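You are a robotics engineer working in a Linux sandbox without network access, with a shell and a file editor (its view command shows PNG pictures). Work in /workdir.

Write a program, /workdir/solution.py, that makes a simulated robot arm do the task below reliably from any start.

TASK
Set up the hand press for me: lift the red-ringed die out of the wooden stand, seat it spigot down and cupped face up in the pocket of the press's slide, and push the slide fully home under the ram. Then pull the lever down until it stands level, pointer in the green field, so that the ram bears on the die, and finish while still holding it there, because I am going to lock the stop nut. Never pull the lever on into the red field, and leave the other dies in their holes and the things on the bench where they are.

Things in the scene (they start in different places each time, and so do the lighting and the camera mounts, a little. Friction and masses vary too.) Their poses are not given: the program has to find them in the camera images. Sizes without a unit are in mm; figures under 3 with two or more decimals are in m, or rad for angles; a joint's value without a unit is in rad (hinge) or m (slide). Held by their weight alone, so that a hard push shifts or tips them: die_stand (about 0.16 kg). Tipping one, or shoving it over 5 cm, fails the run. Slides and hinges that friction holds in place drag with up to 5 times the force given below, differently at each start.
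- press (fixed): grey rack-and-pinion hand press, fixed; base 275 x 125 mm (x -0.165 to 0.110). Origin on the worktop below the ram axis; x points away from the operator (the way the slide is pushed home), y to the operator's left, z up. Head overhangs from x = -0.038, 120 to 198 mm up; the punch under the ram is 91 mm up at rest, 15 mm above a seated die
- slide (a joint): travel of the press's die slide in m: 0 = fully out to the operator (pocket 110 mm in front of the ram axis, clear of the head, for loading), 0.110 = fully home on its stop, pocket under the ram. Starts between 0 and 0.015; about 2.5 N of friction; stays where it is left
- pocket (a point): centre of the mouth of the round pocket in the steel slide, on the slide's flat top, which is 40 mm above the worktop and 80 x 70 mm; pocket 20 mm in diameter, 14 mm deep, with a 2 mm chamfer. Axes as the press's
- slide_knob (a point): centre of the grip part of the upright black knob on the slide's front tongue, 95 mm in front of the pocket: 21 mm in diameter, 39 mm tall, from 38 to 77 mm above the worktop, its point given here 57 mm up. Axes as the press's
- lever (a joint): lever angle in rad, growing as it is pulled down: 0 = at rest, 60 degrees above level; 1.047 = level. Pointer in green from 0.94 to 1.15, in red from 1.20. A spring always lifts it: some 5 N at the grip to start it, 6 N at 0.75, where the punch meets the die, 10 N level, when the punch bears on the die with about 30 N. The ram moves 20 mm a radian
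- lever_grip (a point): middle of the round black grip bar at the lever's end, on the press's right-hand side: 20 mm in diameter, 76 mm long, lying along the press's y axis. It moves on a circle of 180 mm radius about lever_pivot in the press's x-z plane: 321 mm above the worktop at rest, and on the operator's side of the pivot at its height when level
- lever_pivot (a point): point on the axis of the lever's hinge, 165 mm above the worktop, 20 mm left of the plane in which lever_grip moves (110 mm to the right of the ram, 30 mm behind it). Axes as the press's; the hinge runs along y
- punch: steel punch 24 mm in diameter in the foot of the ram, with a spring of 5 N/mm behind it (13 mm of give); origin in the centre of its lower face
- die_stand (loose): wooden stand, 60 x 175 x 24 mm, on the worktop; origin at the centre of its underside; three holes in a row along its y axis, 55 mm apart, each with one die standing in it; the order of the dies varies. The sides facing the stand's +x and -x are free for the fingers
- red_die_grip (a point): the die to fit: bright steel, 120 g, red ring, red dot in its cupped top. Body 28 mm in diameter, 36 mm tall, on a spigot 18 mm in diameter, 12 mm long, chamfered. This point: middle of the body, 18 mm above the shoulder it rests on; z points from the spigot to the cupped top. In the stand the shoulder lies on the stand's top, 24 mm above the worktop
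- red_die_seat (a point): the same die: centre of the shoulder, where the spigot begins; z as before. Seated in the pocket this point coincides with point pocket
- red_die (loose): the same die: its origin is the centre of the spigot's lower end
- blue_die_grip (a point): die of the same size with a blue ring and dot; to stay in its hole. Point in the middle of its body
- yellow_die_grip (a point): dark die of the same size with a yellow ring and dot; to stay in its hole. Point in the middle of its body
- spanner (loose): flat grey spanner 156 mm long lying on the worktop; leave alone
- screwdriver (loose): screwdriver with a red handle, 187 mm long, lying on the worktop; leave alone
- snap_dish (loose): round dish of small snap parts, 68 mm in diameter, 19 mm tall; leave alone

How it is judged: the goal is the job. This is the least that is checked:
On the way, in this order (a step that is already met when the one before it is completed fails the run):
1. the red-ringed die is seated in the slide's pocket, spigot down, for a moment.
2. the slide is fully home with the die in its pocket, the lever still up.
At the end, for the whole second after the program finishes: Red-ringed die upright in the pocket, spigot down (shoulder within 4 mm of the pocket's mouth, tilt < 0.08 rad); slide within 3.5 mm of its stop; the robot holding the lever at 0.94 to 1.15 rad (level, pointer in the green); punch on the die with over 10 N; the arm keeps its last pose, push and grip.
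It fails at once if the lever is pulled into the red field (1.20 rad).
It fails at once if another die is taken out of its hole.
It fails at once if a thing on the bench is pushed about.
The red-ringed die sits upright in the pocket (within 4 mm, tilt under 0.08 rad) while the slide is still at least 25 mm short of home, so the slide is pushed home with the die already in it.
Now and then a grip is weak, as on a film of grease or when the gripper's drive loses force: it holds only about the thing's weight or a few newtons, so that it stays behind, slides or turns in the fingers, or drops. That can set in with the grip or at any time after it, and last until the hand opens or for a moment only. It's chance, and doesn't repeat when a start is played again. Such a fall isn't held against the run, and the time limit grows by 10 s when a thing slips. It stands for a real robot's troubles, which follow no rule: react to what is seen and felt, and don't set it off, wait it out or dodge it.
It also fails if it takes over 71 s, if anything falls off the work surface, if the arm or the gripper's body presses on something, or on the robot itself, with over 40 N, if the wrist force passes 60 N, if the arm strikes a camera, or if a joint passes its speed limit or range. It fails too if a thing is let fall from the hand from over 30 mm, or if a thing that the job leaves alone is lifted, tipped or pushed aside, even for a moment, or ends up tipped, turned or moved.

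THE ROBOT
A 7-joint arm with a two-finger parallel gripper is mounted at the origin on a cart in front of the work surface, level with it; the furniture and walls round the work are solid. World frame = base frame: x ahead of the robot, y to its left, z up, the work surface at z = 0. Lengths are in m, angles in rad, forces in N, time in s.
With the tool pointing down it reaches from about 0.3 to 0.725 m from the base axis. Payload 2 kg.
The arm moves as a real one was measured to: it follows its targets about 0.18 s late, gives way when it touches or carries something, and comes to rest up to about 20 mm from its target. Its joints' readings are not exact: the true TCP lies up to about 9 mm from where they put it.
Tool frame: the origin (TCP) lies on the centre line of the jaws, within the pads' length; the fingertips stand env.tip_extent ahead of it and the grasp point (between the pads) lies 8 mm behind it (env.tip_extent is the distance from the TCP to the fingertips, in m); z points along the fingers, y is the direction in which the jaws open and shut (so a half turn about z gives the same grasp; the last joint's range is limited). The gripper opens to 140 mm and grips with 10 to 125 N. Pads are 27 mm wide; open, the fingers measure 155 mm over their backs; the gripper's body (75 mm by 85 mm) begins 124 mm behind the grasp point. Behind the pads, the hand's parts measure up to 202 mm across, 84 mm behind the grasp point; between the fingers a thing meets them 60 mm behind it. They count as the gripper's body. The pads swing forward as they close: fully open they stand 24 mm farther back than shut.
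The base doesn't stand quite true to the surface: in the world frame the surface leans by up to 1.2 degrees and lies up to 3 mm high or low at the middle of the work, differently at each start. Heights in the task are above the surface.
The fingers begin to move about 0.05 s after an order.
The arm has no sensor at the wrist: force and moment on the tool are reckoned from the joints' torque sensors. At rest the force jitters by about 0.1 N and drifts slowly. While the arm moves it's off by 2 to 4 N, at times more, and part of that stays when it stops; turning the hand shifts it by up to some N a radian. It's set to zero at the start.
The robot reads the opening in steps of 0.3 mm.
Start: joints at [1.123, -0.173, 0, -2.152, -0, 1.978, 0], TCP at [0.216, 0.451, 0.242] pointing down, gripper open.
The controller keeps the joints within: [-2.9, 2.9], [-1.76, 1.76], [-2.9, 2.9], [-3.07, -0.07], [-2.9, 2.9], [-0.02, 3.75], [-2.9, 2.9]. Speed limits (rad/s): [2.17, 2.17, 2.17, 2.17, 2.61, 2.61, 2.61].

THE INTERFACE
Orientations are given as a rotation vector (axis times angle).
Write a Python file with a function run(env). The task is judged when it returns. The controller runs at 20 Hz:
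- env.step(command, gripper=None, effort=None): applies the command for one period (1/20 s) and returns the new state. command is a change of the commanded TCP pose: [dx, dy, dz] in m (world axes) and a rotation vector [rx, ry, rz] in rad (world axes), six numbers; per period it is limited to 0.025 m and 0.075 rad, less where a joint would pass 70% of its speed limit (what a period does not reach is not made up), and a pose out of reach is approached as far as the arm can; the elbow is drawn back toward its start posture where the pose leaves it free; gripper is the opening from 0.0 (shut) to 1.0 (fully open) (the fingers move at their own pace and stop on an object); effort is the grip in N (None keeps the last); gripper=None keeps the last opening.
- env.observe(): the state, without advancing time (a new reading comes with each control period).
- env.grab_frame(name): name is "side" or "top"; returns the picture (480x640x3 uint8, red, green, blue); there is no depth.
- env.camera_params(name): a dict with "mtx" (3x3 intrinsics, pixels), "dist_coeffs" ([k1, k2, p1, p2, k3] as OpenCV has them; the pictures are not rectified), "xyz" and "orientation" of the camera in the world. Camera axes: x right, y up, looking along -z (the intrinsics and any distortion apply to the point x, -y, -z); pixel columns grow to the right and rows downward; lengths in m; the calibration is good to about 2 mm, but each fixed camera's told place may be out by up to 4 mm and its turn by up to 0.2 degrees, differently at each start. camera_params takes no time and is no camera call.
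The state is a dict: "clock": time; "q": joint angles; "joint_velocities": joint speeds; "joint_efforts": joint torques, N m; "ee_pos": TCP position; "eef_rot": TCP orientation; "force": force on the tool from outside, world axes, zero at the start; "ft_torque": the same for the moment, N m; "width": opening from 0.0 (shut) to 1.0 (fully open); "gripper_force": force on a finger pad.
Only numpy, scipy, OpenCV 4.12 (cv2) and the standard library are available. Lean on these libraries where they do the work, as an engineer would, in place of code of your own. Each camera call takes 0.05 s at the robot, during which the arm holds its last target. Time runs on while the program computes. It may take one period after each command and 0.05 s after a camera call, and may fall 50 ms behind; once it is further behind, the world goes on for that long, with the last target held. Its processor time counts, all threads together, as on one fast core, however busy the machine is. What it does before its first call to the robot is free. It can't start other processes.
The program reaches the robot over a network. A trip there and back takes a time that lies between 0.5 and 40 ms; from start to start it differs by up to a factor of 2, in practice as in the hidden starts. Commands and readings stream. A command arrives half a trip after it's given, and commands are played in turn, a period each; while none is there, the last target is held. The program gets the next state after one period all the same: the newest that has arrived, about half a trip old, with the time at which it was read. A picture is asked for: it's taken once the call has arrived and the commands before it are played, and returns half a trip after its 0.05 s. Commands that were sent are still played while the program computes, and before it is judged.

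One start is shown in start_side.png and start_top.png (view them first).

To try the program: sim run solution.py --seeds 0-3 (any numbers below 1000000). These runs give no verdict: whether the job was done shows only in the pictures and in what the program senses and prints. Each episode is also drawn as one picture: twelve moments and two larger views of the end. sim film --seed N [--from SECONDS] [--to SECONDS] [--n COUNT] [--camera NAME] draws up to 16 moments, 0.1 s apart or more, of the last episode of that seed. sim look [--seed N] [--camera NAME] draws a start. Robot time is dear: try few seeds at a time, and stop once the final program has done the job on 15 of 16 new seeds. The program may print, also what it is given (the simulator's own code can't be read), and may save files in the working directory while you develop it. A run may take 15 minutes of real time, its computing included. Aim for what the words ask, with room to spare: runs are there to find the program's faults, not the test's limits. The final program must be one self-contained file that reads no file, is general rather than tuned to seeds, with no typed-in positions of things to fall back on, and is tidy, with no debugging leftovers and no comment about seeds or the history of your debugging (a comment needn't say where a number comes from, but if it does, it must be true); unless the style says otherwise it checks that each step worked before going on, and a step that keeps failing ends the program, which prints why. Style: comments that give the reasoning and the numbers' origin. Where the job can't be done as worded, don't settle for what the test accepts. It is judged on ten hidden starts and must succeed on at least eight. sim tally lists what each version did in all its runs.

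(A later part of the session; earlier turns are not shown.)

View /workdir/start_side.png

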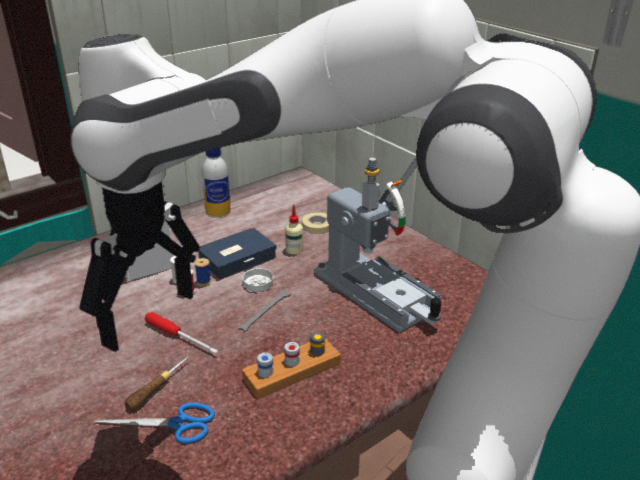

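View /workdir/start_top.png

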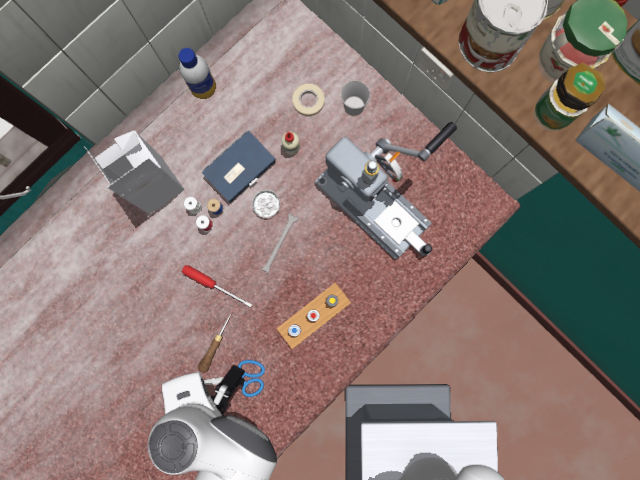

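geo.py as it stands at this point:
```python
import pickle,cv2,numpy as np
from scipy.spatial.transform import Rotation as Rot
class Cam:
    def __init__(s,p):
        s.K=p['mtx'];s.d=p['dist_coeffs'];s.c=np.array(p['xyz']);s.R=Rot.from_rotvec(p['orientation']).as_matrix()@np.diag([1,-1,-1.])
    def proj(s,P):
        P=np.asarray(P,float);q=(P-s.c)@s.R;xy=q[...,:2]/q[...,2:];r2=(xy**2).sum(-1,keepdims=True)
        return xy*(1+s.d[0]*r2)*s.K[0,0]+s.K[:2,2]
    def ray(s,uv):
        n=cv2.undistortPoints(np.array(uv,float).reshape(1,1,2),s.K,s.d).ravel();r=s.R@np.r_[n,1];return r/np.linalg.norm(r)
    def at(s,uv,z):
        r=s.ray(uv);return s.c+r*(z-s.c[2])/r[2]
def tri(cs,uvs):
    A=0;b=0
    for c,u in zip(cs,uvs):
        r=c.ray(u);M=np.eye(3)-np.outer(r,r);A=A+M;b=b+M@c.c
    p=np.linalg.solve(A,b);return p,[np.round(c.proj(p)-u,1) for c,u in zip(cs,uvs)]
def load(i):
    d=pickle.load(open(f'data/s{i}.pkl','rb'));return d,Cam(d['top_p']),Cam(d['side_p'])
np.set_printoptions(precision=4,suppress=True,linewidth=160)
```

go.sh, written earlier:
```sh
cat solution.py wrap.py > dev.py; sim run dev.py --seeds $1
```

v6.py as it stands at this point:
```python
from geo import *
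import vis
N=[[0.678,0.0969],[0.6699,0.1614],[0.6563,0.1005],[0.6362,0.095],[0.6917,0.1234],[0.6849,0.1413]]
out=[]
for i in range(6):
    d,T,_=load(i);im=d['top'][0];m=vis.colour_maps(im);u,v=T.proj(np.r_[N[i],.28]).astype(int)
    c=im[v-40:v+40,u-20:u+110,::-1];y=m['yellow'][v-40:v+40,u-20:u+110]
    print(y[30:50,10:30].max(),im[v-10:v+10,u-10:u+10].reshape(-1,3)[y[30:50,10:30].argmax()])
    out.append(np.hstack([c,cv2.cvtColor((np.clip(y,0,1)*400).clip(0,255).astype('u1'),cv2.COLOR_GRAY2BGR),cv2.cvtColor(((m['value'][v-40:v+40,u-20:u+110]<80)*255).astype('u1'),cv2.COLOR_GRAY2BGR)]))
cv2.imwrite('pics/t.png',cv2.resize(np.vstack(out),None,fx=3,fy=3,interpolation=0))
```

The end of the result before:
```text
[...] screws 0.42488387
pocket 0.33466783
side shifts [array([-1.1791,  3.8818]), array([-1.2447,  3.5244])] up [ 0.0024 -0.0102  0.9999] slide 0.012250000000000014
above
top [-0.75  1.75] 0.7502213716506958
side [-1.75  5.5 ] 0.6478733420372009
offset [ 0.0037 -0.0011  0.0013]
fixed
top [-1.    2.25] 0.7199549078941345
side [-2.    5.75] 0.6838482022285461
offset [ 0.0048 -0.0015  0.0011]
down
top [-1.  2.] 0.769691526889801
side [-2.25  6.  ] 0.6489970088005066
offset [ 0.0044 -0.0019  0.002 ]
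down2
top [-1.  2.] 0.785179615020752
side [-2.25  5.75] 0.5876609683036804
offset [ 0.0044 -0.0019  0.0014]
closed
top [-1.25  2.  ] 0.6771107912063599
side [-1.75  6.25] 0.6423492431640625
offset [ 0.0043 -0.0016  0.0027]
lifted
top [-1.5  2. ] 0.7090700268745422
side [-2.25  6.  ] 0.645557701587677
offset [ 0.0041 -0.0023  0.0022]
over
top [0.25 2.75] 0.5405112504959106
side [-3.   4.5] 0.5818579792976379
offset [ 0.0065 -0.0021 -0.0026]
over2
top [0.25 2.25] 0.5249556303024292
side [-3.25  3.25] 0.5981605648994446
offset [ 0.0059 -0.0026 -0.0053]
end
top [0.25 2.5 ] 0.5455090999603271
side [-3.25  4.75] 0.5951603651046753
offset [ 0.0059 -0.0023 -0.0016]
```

```bash
cd /workdir; time bash go.sh 0-1
```

```text
seed 0: ran (37.4 s, 0.1 s of it while the program computed)
  peaks (forces smoothed over 0.04 s; joint_speed as a share of its limit): {'wrist_N': 20.92, 'joint_speed': 0.71}
  printed:
    key 81365
    screws 0.42488387
    pocket 0.33466783
    side shifts [array([-1.2097,  3.9098]), array([-1.1771,  3.5079])] up [ 0.0024 -0.0102  0.9999] slide 0.012250000000000014
    top [-0.5  2. ] 0.7376101613044739
    side [-1.5   5.75] 0.7099238634109497
    offset [ 0.0042 -0.0006  0.0015]
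    top [-0.25  0.25] 0.7401119470596313
    side [-1.    3.75] 0.6251298785209656
    offset [ 0.0047 -0.0005  0.0012]
      8.2 s  gripped 0.0248
    offset [ 0.0024 -0.0024  0.0012]
    offset [ 0.0023 -0.003   0.0012]
     17.3 s  touch True -0.0004 [ 0.0023  0.0009 -0.    ] [-0.003  -0.0011 -0.0171]
     18.4 s  released [ 0.0013  0.0013 -0.    ]
     25.1 s  pushed True [-0.1153 -0.0007  0.064 ]
     30.1 s  lever gripped 0.0190 0.004
     35.8 s  lever 1.024 [-0.0123 -0.0347 -0.035 ] [ 5.7915 -8.338  12.9181]
seed 1: ran (38.69 s, 0.13 s of it while the program computed)
  peaks (forces smoothed over 0.04 s; joint_speed as a share of its limit): {'wrist_N': 49.2, 'joint_speed': 0.72}
  printed:
    key 46338
    screws 0.41177475
    pocket 0.3631563
    side shifts [array([ 4.6296, -0.4447]), array([ 4.7018, -0.8633])] up [0.015  0.0013 0.9999] slide 0.005000000000000008
    top [-3.5  5. ] 0.7137949466705322
    side [1.5  2.75] 0.6575941443443298
    offset [ 0.0105 -0.0061 -0.0004]
    top [-0.25  0.  ] 0.703248918056488
    side [ 5.5 -1. ] 0.5752635598182678
    offset [ 0.0104 -0.0054 -0.0011]
      8.1 s  gripped 0.0248
    offset [ 0.0078 -0.0075 -0.0011]
    offset [ 0.008  -0.0081 -0.0011]
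     17.6 s  touch True -0.0005 [ 0.0012 -0.0005 -0.    ] [-0.0013  0.0003 -0.0132]
     18.6 s  released [ 0.0007  0.0001 -0.    ]
     26.1 s  pushed True [-0.1154 -0.0006  0.0646]
     31.3 s  lever gripped -0.0000 0.096
     36.9 s  lever 1.018 [ 0.0097 -0.0006  0.0062] [-6.9306  2.2033 -3.0826]
seed 0 drawn, picture: /workdir/pics/film_9_0.png
seed 1 drawn, picture: /workdir/pics/film_9_1.png
2 run

real	2m10.042s
user	0m0.057s
sys	0m0.018s
```

View /workdir/pics/film_9_0.png

View /workdir/pics/film_9_1.png

```bash
cd /workdir; cat > lg.py <<'E'
from geo import *
import sys
D=pickle.load(open(f'data/r{sys.argv[1]}.pkl','rb'));t0,t1=map(float,sys.argv[2:4]);k=int(sys.argv[4])
for c,g,s,goal,bias in D['log'][::k]:
    if t0<=s['clock']<=t1:print(f"{s['clock']:.2f}",np.round(s['ee_pos']*1e3,1),'err',np.round((s['ee_pos']-goal)*1e3,1),'b',np.round(bias*1e3,1),'F',np.round(s['force'],1),f"w{s['width']*140:.1f} g{s['gripper_force']:.0f}",np.round(s['q'],2) if len(sys.argv)>5 else '')
E
cat > pc.py <<'E'
from geo import *
import sys
D=pickle.load(open(f'data/r{sys.argv[1]}.pkl','rb'));C={'top':Cam(D['top_p']),'side':Cam(D['side_p'])};t0,t1=map(float,sys.argv[2:4]);z=float(sys.argv[4]) if len(sys.argv)>4 else 3
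o=[]
for n,s,im in D['pics']:
    if not t0<=s['clock']<=t1:continue
    u,v=C[n].proj(s['ee_pos']);a=cv2.warpAffine(im[...,::-1].copy(),np.array([[z,0,240-z*u],[0,z,240-z*v]]),(480,480),flags=cv2.INTER_CUBIC)
    cv2.putText(a,f"{n} {s['clock']:.1f}",(5,20),0,.7,(0,255,255),2);o.append(a)
o=o[:16]
while len(o)%4:o.append(o[0]*0)
cv2.imwrite('pics/t.png',np.vstack([np.hstack(o[i:i+4]) for i in range(0,len(o),4)]))
E
python3 lg.py 46338 25 33 3 q; python3 pc.py 81365 20 40
```

View /workdir/pics/t.png

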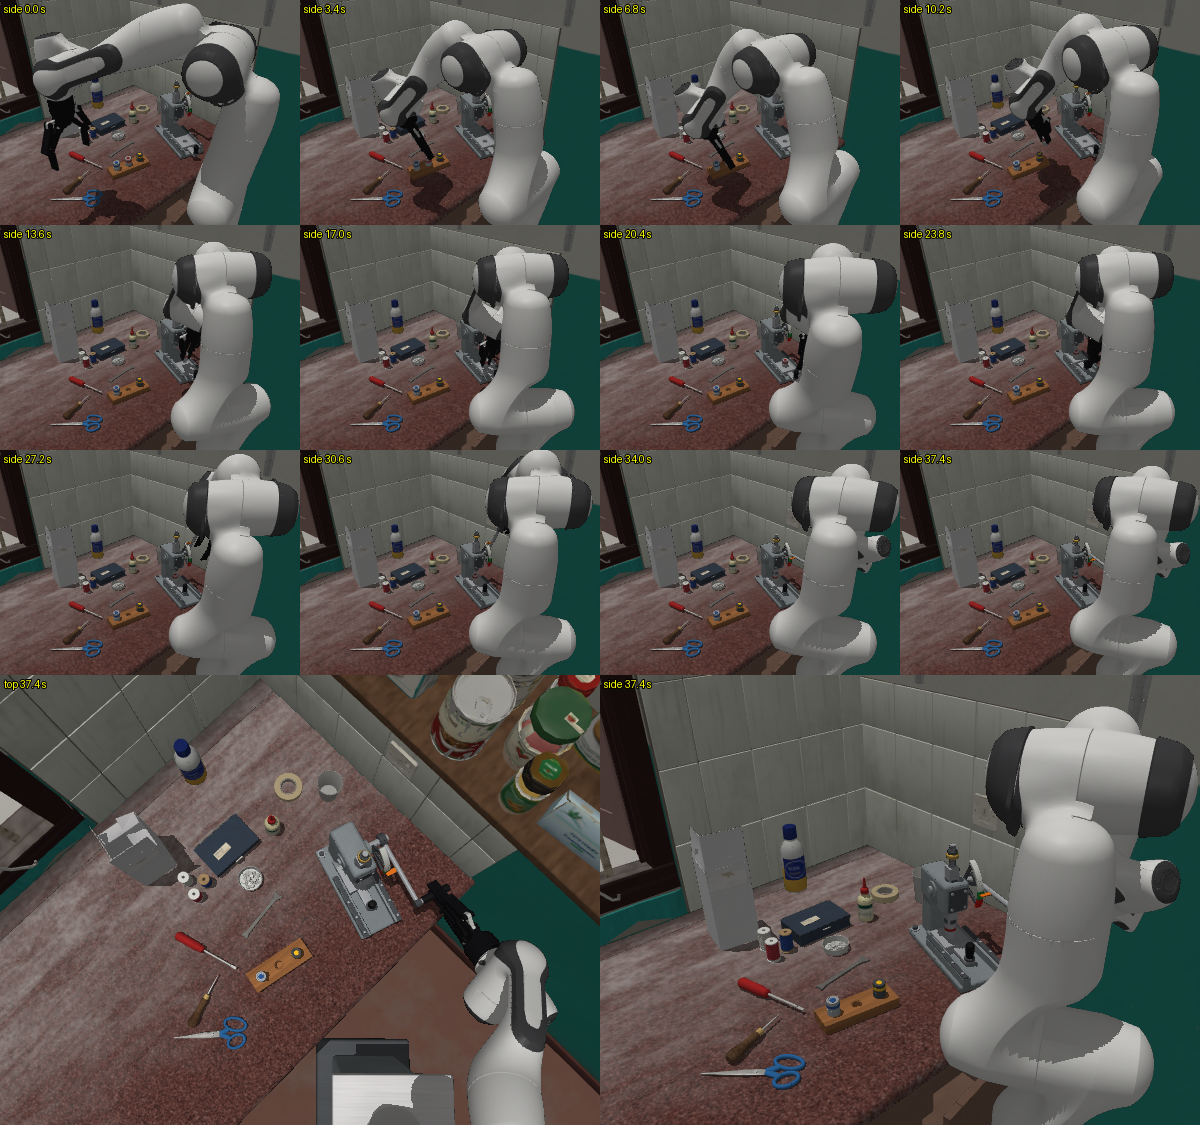

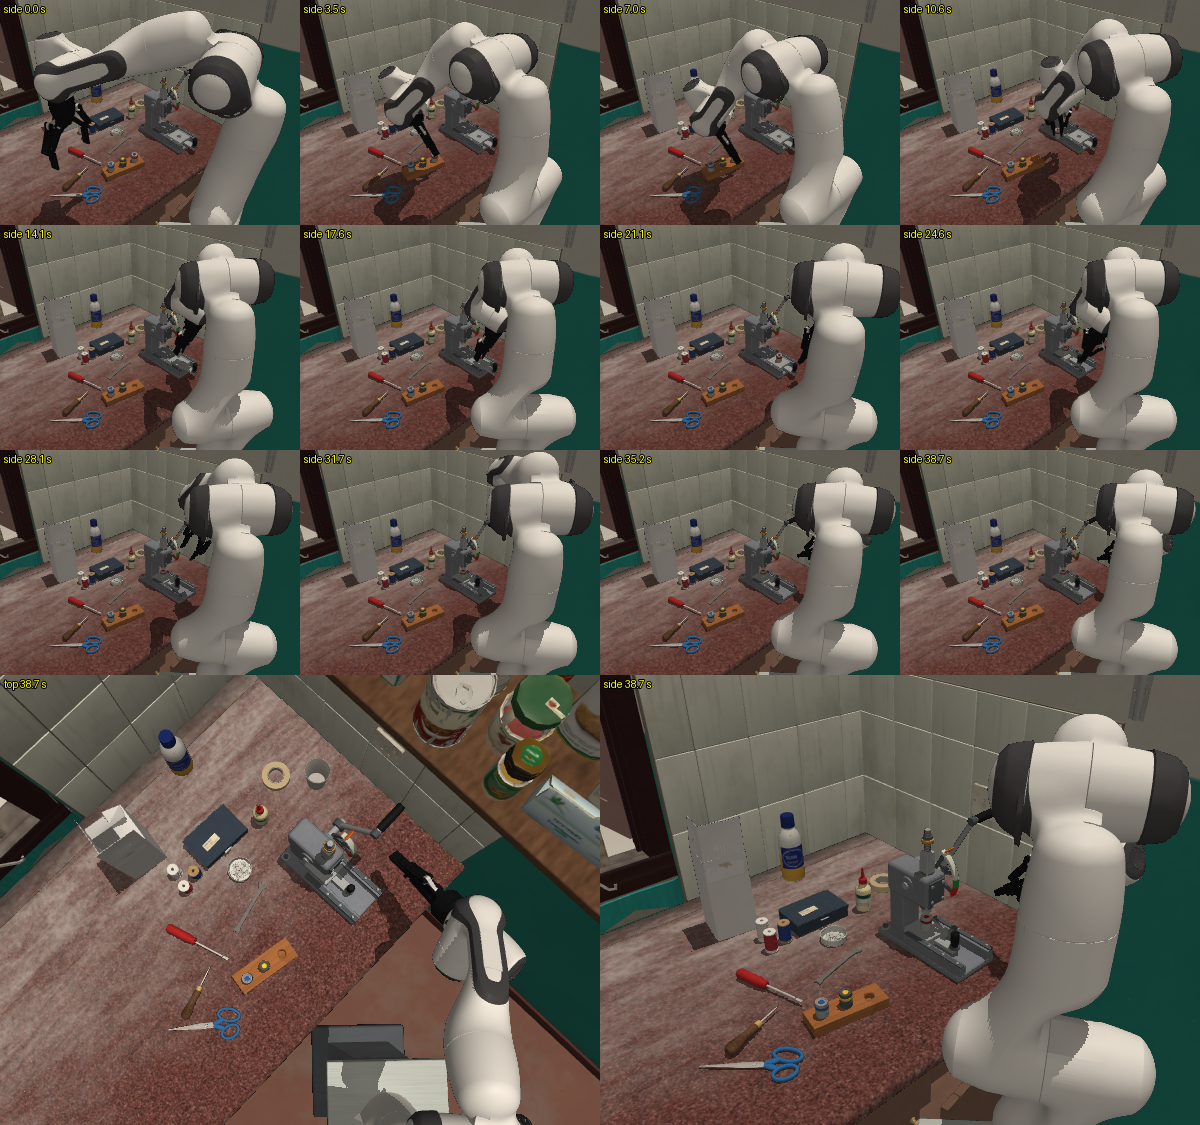

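```text
25.08 [594.6  67.7  62.6] err [-18.1 -19.1  -1.7] b [ 25.5 -22.9  -8. ] F [-15.7  -2.3   7.7] w-0.0 g5 [-0.02  0.18  0.07 -2.32  0.6   2.71  0.33]
25.23 [596.   69.   62.5] err [-19.9 -21.   -1.7] b [ 25.4 -22.8  -6.9] F [-22.2  -4.6  14. ] w-0.0 g8 [-0.02  0.18  0.07 -2.32  0.58  2.71  0.34]
25.38 [596.2  69.   62.7] err [-22.9 -24.2  -1.5] b [ 25.3 -22.6  -5.8] F [-22.6  -5.3  12.2] w-0.0 g9 [-0.02  0.18  0.07 -2.32  0.57  2.71  0.35]
25.53 [596.3  69.2  62.8] err [-26.  -27.2  -1.3] b [ 25.2 -22.5  -4.8] F [-22.9  -6.4  11.1] w-0.0 g9 [-0.02  0.18  0.07 -2.32  0.56  2.71  0.36]
25.68 [596.4  69.3  62.9] err [-29.  -30.3  -1.1] b [ 25.  -22.3  -3.9] F [-23.8  -7.4  11.1] w-0.0 g10 [-0.02  0.18  0.07 -2.32  0.56  2.71  0.37]
25.83 [596.5  69.6  63. ] err [-32.  -33.2  -1. ] b [ 24.9 -22.2  -2.9] F [-25.7  -9.6  12.4] w-0.0 g12 [-0.02  0.18  0.07 -2.31  0.55  2.71  0.38]
25.98 [596.7  69.7  63. ] err [-35.  -36.4  -0.9] b [ 24.8 -22.1  -2. ] F [-26.4 -11.6  12.7] w-0.0 g13 [-0.02  0.19  0.07 -2.31  0.54  2.7   0.38]
26.30 [596.9  69.7  63.1] err [-35.4 -37.   -1.4] b [ 28.9 -17.6  -1.2] F [-29.  -13.6  12.6] w-0.0 g14 [-0.02  0.19  0.07 -2.3   0.53  2.69  0.39]
26.45 [597.   69.8  63.1] err [-16.7 -17.8  -9.3] b [35.  -3.8 -0.7] F [-29.9 -15.   11.9] w-0.0 g14 [-0.02  0.19  0.07 -2.3   0.53  2.68  0.4 ]
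26.60 [596.7  69.2  63.2] err [  5.9   5.1 -19.1] b [35.  -3.8 -0.7] F [-23.3  -8.9   7.2] w-0.0 g10 [-0.02  0.19  0.07 -2.3   0.53  2.68  0.4 ]
26.75 [595.7  68.5  63.5] err [ 10.6  10.2 -23.2] b [35.  -3.8 -0.7] F [-11.2  -1.6  -4.7] w-0.0 g2 [-0.04  0.19  0.08 -2.3   0.54  2.68  0.4 ]
26.90 [596.1  67.9  64.9] err [ 10.6   9.6 -47.4] b [32.4 -6.3  4.5] F [-10.4   0.6  -5.6] w-0.0 g2 [-0.04  0.18  0.09 -2.3   0.56  2.68  0.38]
27.05 [596.9  67.1  76.2] err [ 10.9   8.8 -72. ] b [32.4 -6.3  4.5] F [-9.8 -0.9 -7.1] w-0.0 g2 [-0.05  0.16  0.09 -2.3   0.55  2.66  0.39]
27.20 [604.   69.3 115.5] err [ 17.8  11.  -49.1] b [32.4 -6.3  4.5] F [-5.3  2.2 -2.5] w-0.0 g0 [-0.05  0.09  0.08 -2.29  0.52  2.6   0.41]
27.52 [608.3  75.8 173.4] err [19.  18.9  3.7] b [29.6 -8.5  3.2] F [-6.8  1.3 -1.4] w16.1 g0 [-0.05 -0.01  0.08 -2.27  0.5   2.52  0.46]
27.67 [608.1  73.4 172.4] err [  9.7  20.8 -11.8] b [ 21.6 -15.    0.2] F [-6.3  2.8 -0.9] w53.7 g0 [-0.05 -0.    0.07 -2.27  0.5   2.52  0.46]
27.82 [609.2  64.7 173.6] err [ -3.   18.8 -33. ] b [ 21.6 -15.    0.2] F [-6.5  3.1 -3.6] w65.1 g0 [-0.05 -0.01  0.06 -2.27  0.5   2.52  0.46]
27.97 [616.2  53.1 186.3] err [-13.4  15.5 -48.3] b [ 21.6 -15.    0.2] F [-6.8  3.4 -2.1] w65.1 g0 [-0.06 -0.02  0.04 -2.25  0.5   2.51  0.46]
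28.12 [630.8  43.3 212.7] err [-17.7  14.8 -52.6] b [ 21.6 -15.    0.2] F [-7.4  3.1 -3.2] w65.1 g0 [-0.06 -0.03  0.03 -2.22  0.51  2.49  0.45]
28.27 [648.7  34.2 244.9] err [-18.5  14.6 -50.6] b [ 21.6 -15.    0.2] F [-7.5  1.9 -2. ] w65.1 g0 [-0.07 -0.04  0.01 -2.17  0.55  2.47  0.42]
28.42 [666.9  24.7 276.5] err [-16.8  13.  -45.5] b [ 21.6 -15.    0.2] F [-8.2  1.6 -2.7] w65.1 g0 [-0.08 -0.04 -0.01 -2.12  0.59  2.45  0.4 ]
28.57 [672.9  16.5 292.7] err [-23.2  10.7 -49.3] b [ 21.6 -15.    0.2] F [-10.6   2.5 -11.3] w64.8 g4 [-0.09 -0.04 -0.02 -2.08  0.61  2.41  0.37]
28.72 [673.6  11.5 297.6] err [-29.5   9.1 -55.9] b [ 21.6 -15.    0.2] F [-13.1   4.4 -16.2] w64.8 g5 [-0.1  -0.04 -0.03 -2.07  0.63  2.38  0.35]
28.87 [674.2  10.8 298.1] err [-30.5   8.9 -57.3] b [ 25.  -16.1   6.6] F [-16.1   4.2 -17.1] w64.8 g6 [-0.1  -0.03 -0.04 -2.05  0.64  2.37  0.34]
29.02 [674.8  10.8 298.6] err [-33.1   6.9 -52.4] b [ 35.  -19.6  27.4] F [-16.9   4.3 -21. ] w64.8 g8 [-0.11 -0.03 -0.04 -2.04  0.64  2.35  0.33]
29.17 [675.4  10.5 299.2] err [-38.8   2.6 -42.9] b [ 35.  -22.9  35. ] F [-20.6   4.6 -24.6] w64.8 g10 [-0.11 -0.01 -0.04 -2.02  0.63  2.33  0.33]
29.32 [676.2  10.1 299.4] err [-46.1  -2.9 -31.4] b [ 35.  -24.6  35. ] F [-29.2   1.2 -18.5] w64.8 g11 [-0.11  0.   -0.04 -2.    0.62  2.3   0.33]
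29.47 [676.4  10.  299.2] err [-53.8  -7.9 -20.4] b [ 35.  -24.6  35. ] F [-33.2  -0.4 -13.2] w64.8 g11 [-0.11  0.   -0.04 -1.99  0.61  2.3   0.33]
29.62 [676.7  10.4 298.9] err [-59.8 -11.6 -11.8] b [ 35.  -24.6  35. ] F [-38.5  -3.4  -8. ] w64.8 g13 [-0.11  0.01 -0.04 -1.99  0.61  2.3   0.33]
29.77 [677.   10.6 298.8] err [-62.8 -13.3  -7.5] b [ 35. -22.  35.] F [-42.9  -5.9  -4.5] w64.8 g13 [-0.11  0.01 -0.04 -1.99  0.61  2.3   0.33]
29.92 [677.   10.8 298.7] err [-63.  -13.2  -7.3] b [ 35.  -17.3  35. ] F [-43.9  -8.2  -3. ] w64.8 g14 [-0.11  0.01 -0.04 -1.99  0.61  2.3   0.33]
30.07 [677.6  10.7 298.7] err [-62.3 -13.3  -7.3] b [ 35.  -12.2  35. ] F [-48.3 -10.2   0. ] w64.8 g15 [-0.11  0.01 -0.03 -1.99  0.6   2.3   0.33]
30.22 [678.4  10.5 298.5] err [-61.5 -13.5  -7.5] b [35. -7. 35.] F [-49.   -9.5  -0.8] w64.8 g16 [-0.11  0.01 -0.03 -1.99  0.59  2.31  0.34]
30.37 [678.4  10.8 298.9] err [-61.5 -13.2  -7. ] b [35.  -1.8 35. ] F [-50.9 -11.3   0.6] w64.8 g17 [-0.11  0.   -0.02 -1.99  0.57  2.31  0.36]
30.52 [678.1  11.2 299.2] err [-61.9 -12.9  -6.8] b [35.   3.3 35. ] F [-50.4 -11.9   0.7] w64.8 g18 [-0.11 -0.   -0.02 -2.    0.56  2.32  0.39]
30.82 [677.5  12.  299.4] err [-62.4 -12.1  -6.6] b [35.   6.6 35. ] F [-51.2 -14.9   0.8] w64.8 g18 [-0.11 -0.01 -0.01 -2.01  0.55  2.34  0.42]
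30.98 [688.3  17.2 305.5] err [-51.6  -6.9  -0.4] b [35.   6.6 35. ] F [-36.6  -9.7   0.7] w36.2 g12 [-0.11 -0.01  0.   -2.01  0.56  2.39  0.44]
31.12 [700.9  26.  314.3] err [-39.    1.9   8.3] b [35.   6.6 35. ] F [-35.1  -9.2   2.1] w0.9 g12 [-0.1  -0.01  0.02 -2.01  0.57  2.43  0.46]
31.27 [701.4  26.1 314.3] err [-38.5   2.1   8.3] b [35.   6.6 35. ] F [-36.   -8.1   0.4] w-0.0 g11 [-0.1  -0.    0.02 -2.01  0.57  2.43  0.47]
31.58 [701.4  26.1 314.3] err [-38.2   2.4   8.6] b [35.  10.5 35. ] F [-36.5  -8.4   0.5] w-0.0 g11 [-0.1  -0.    0.02 -2.01  0.57  2.43  0.47]
31.73 [701.4  26.3 314.3] err [-37.3   3.5   9.3] b [35.  14.4 35. ] F [-37.4  -9.4   0.1] w-0.0 g12 [-0.1  -0.    0.02 -2.01  0.57  2.43  0.47]
31.88 [701.5  26.5 314.4] err [-35.7   5.2  10.6] b [35.  17.9 35. ] F [-38.6 -10.6   0.1] w-0.0 g12 [-0.1  -0.    0.02 -2.01  0.57  2.43  0.47]
32.03 [701.5  26.6 314.2] err [-33.7   7.4  12.3] b [35.  20.9 35. ] F [-37.  -11.    0.4] w-0.0 g12 [-0.1  -0.    0.02 -2.01  0.58  2.43  0.45]
32.18 [701.5  26.6 314. ] err [-31.   10.1  14.5] b [35.  23.2 35. ] F [-37.1 -11.1   0.3] w-0.0 g12 [-0.11 -0.    0.02 -2.01  0.6   2.43  0.42]
32.33 [701.8  26.6 313.5] err [-27.6  13.2  16.9] b [35.  24.5 35. ] F [-34.9 -10.2  -0. ] w-0.0 g11 [-0.11  0.    0.02 -2.01  0.63  2.42  0.39]
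32.48 [702.8  26.7 311.7] err [-23.2  16.8  18.7] b [35.  24.7 35. ] F [-31.6  -9.7  -0.5] w-0.0 g10 [-0.12  0.01  0.02 -2.01  0.66  2.42  0.36]
32.63 [705.3  26.8 308.9] err [-16.9  20.7  20. ] b [34.  23.8 33.9] F [-26.4  -8.9  -2. ] w-0.0 g8 [-0.12  0.01  0.02 -2.01  0.69  2.43  0.33]
32.78 [708.7  27.  305.2] err [-9.5 25.  21.2] b [31.9 21.7 31.3] F [-22.8  -5.4  -3.5] w-0.0 g7 [-0.12  0.02  0.02 -2.02  0.73  2.46  0.29]
32.93 [711.8  27.3 301.9] err [-2.3 29.5 23.4] b [28.6 18.4 26.8] F [-17.9  -2.8  -2.7] w-0.0 g4 [-0.12  0.02  0.02 -2.04  0.78  2.48  0.25]
```

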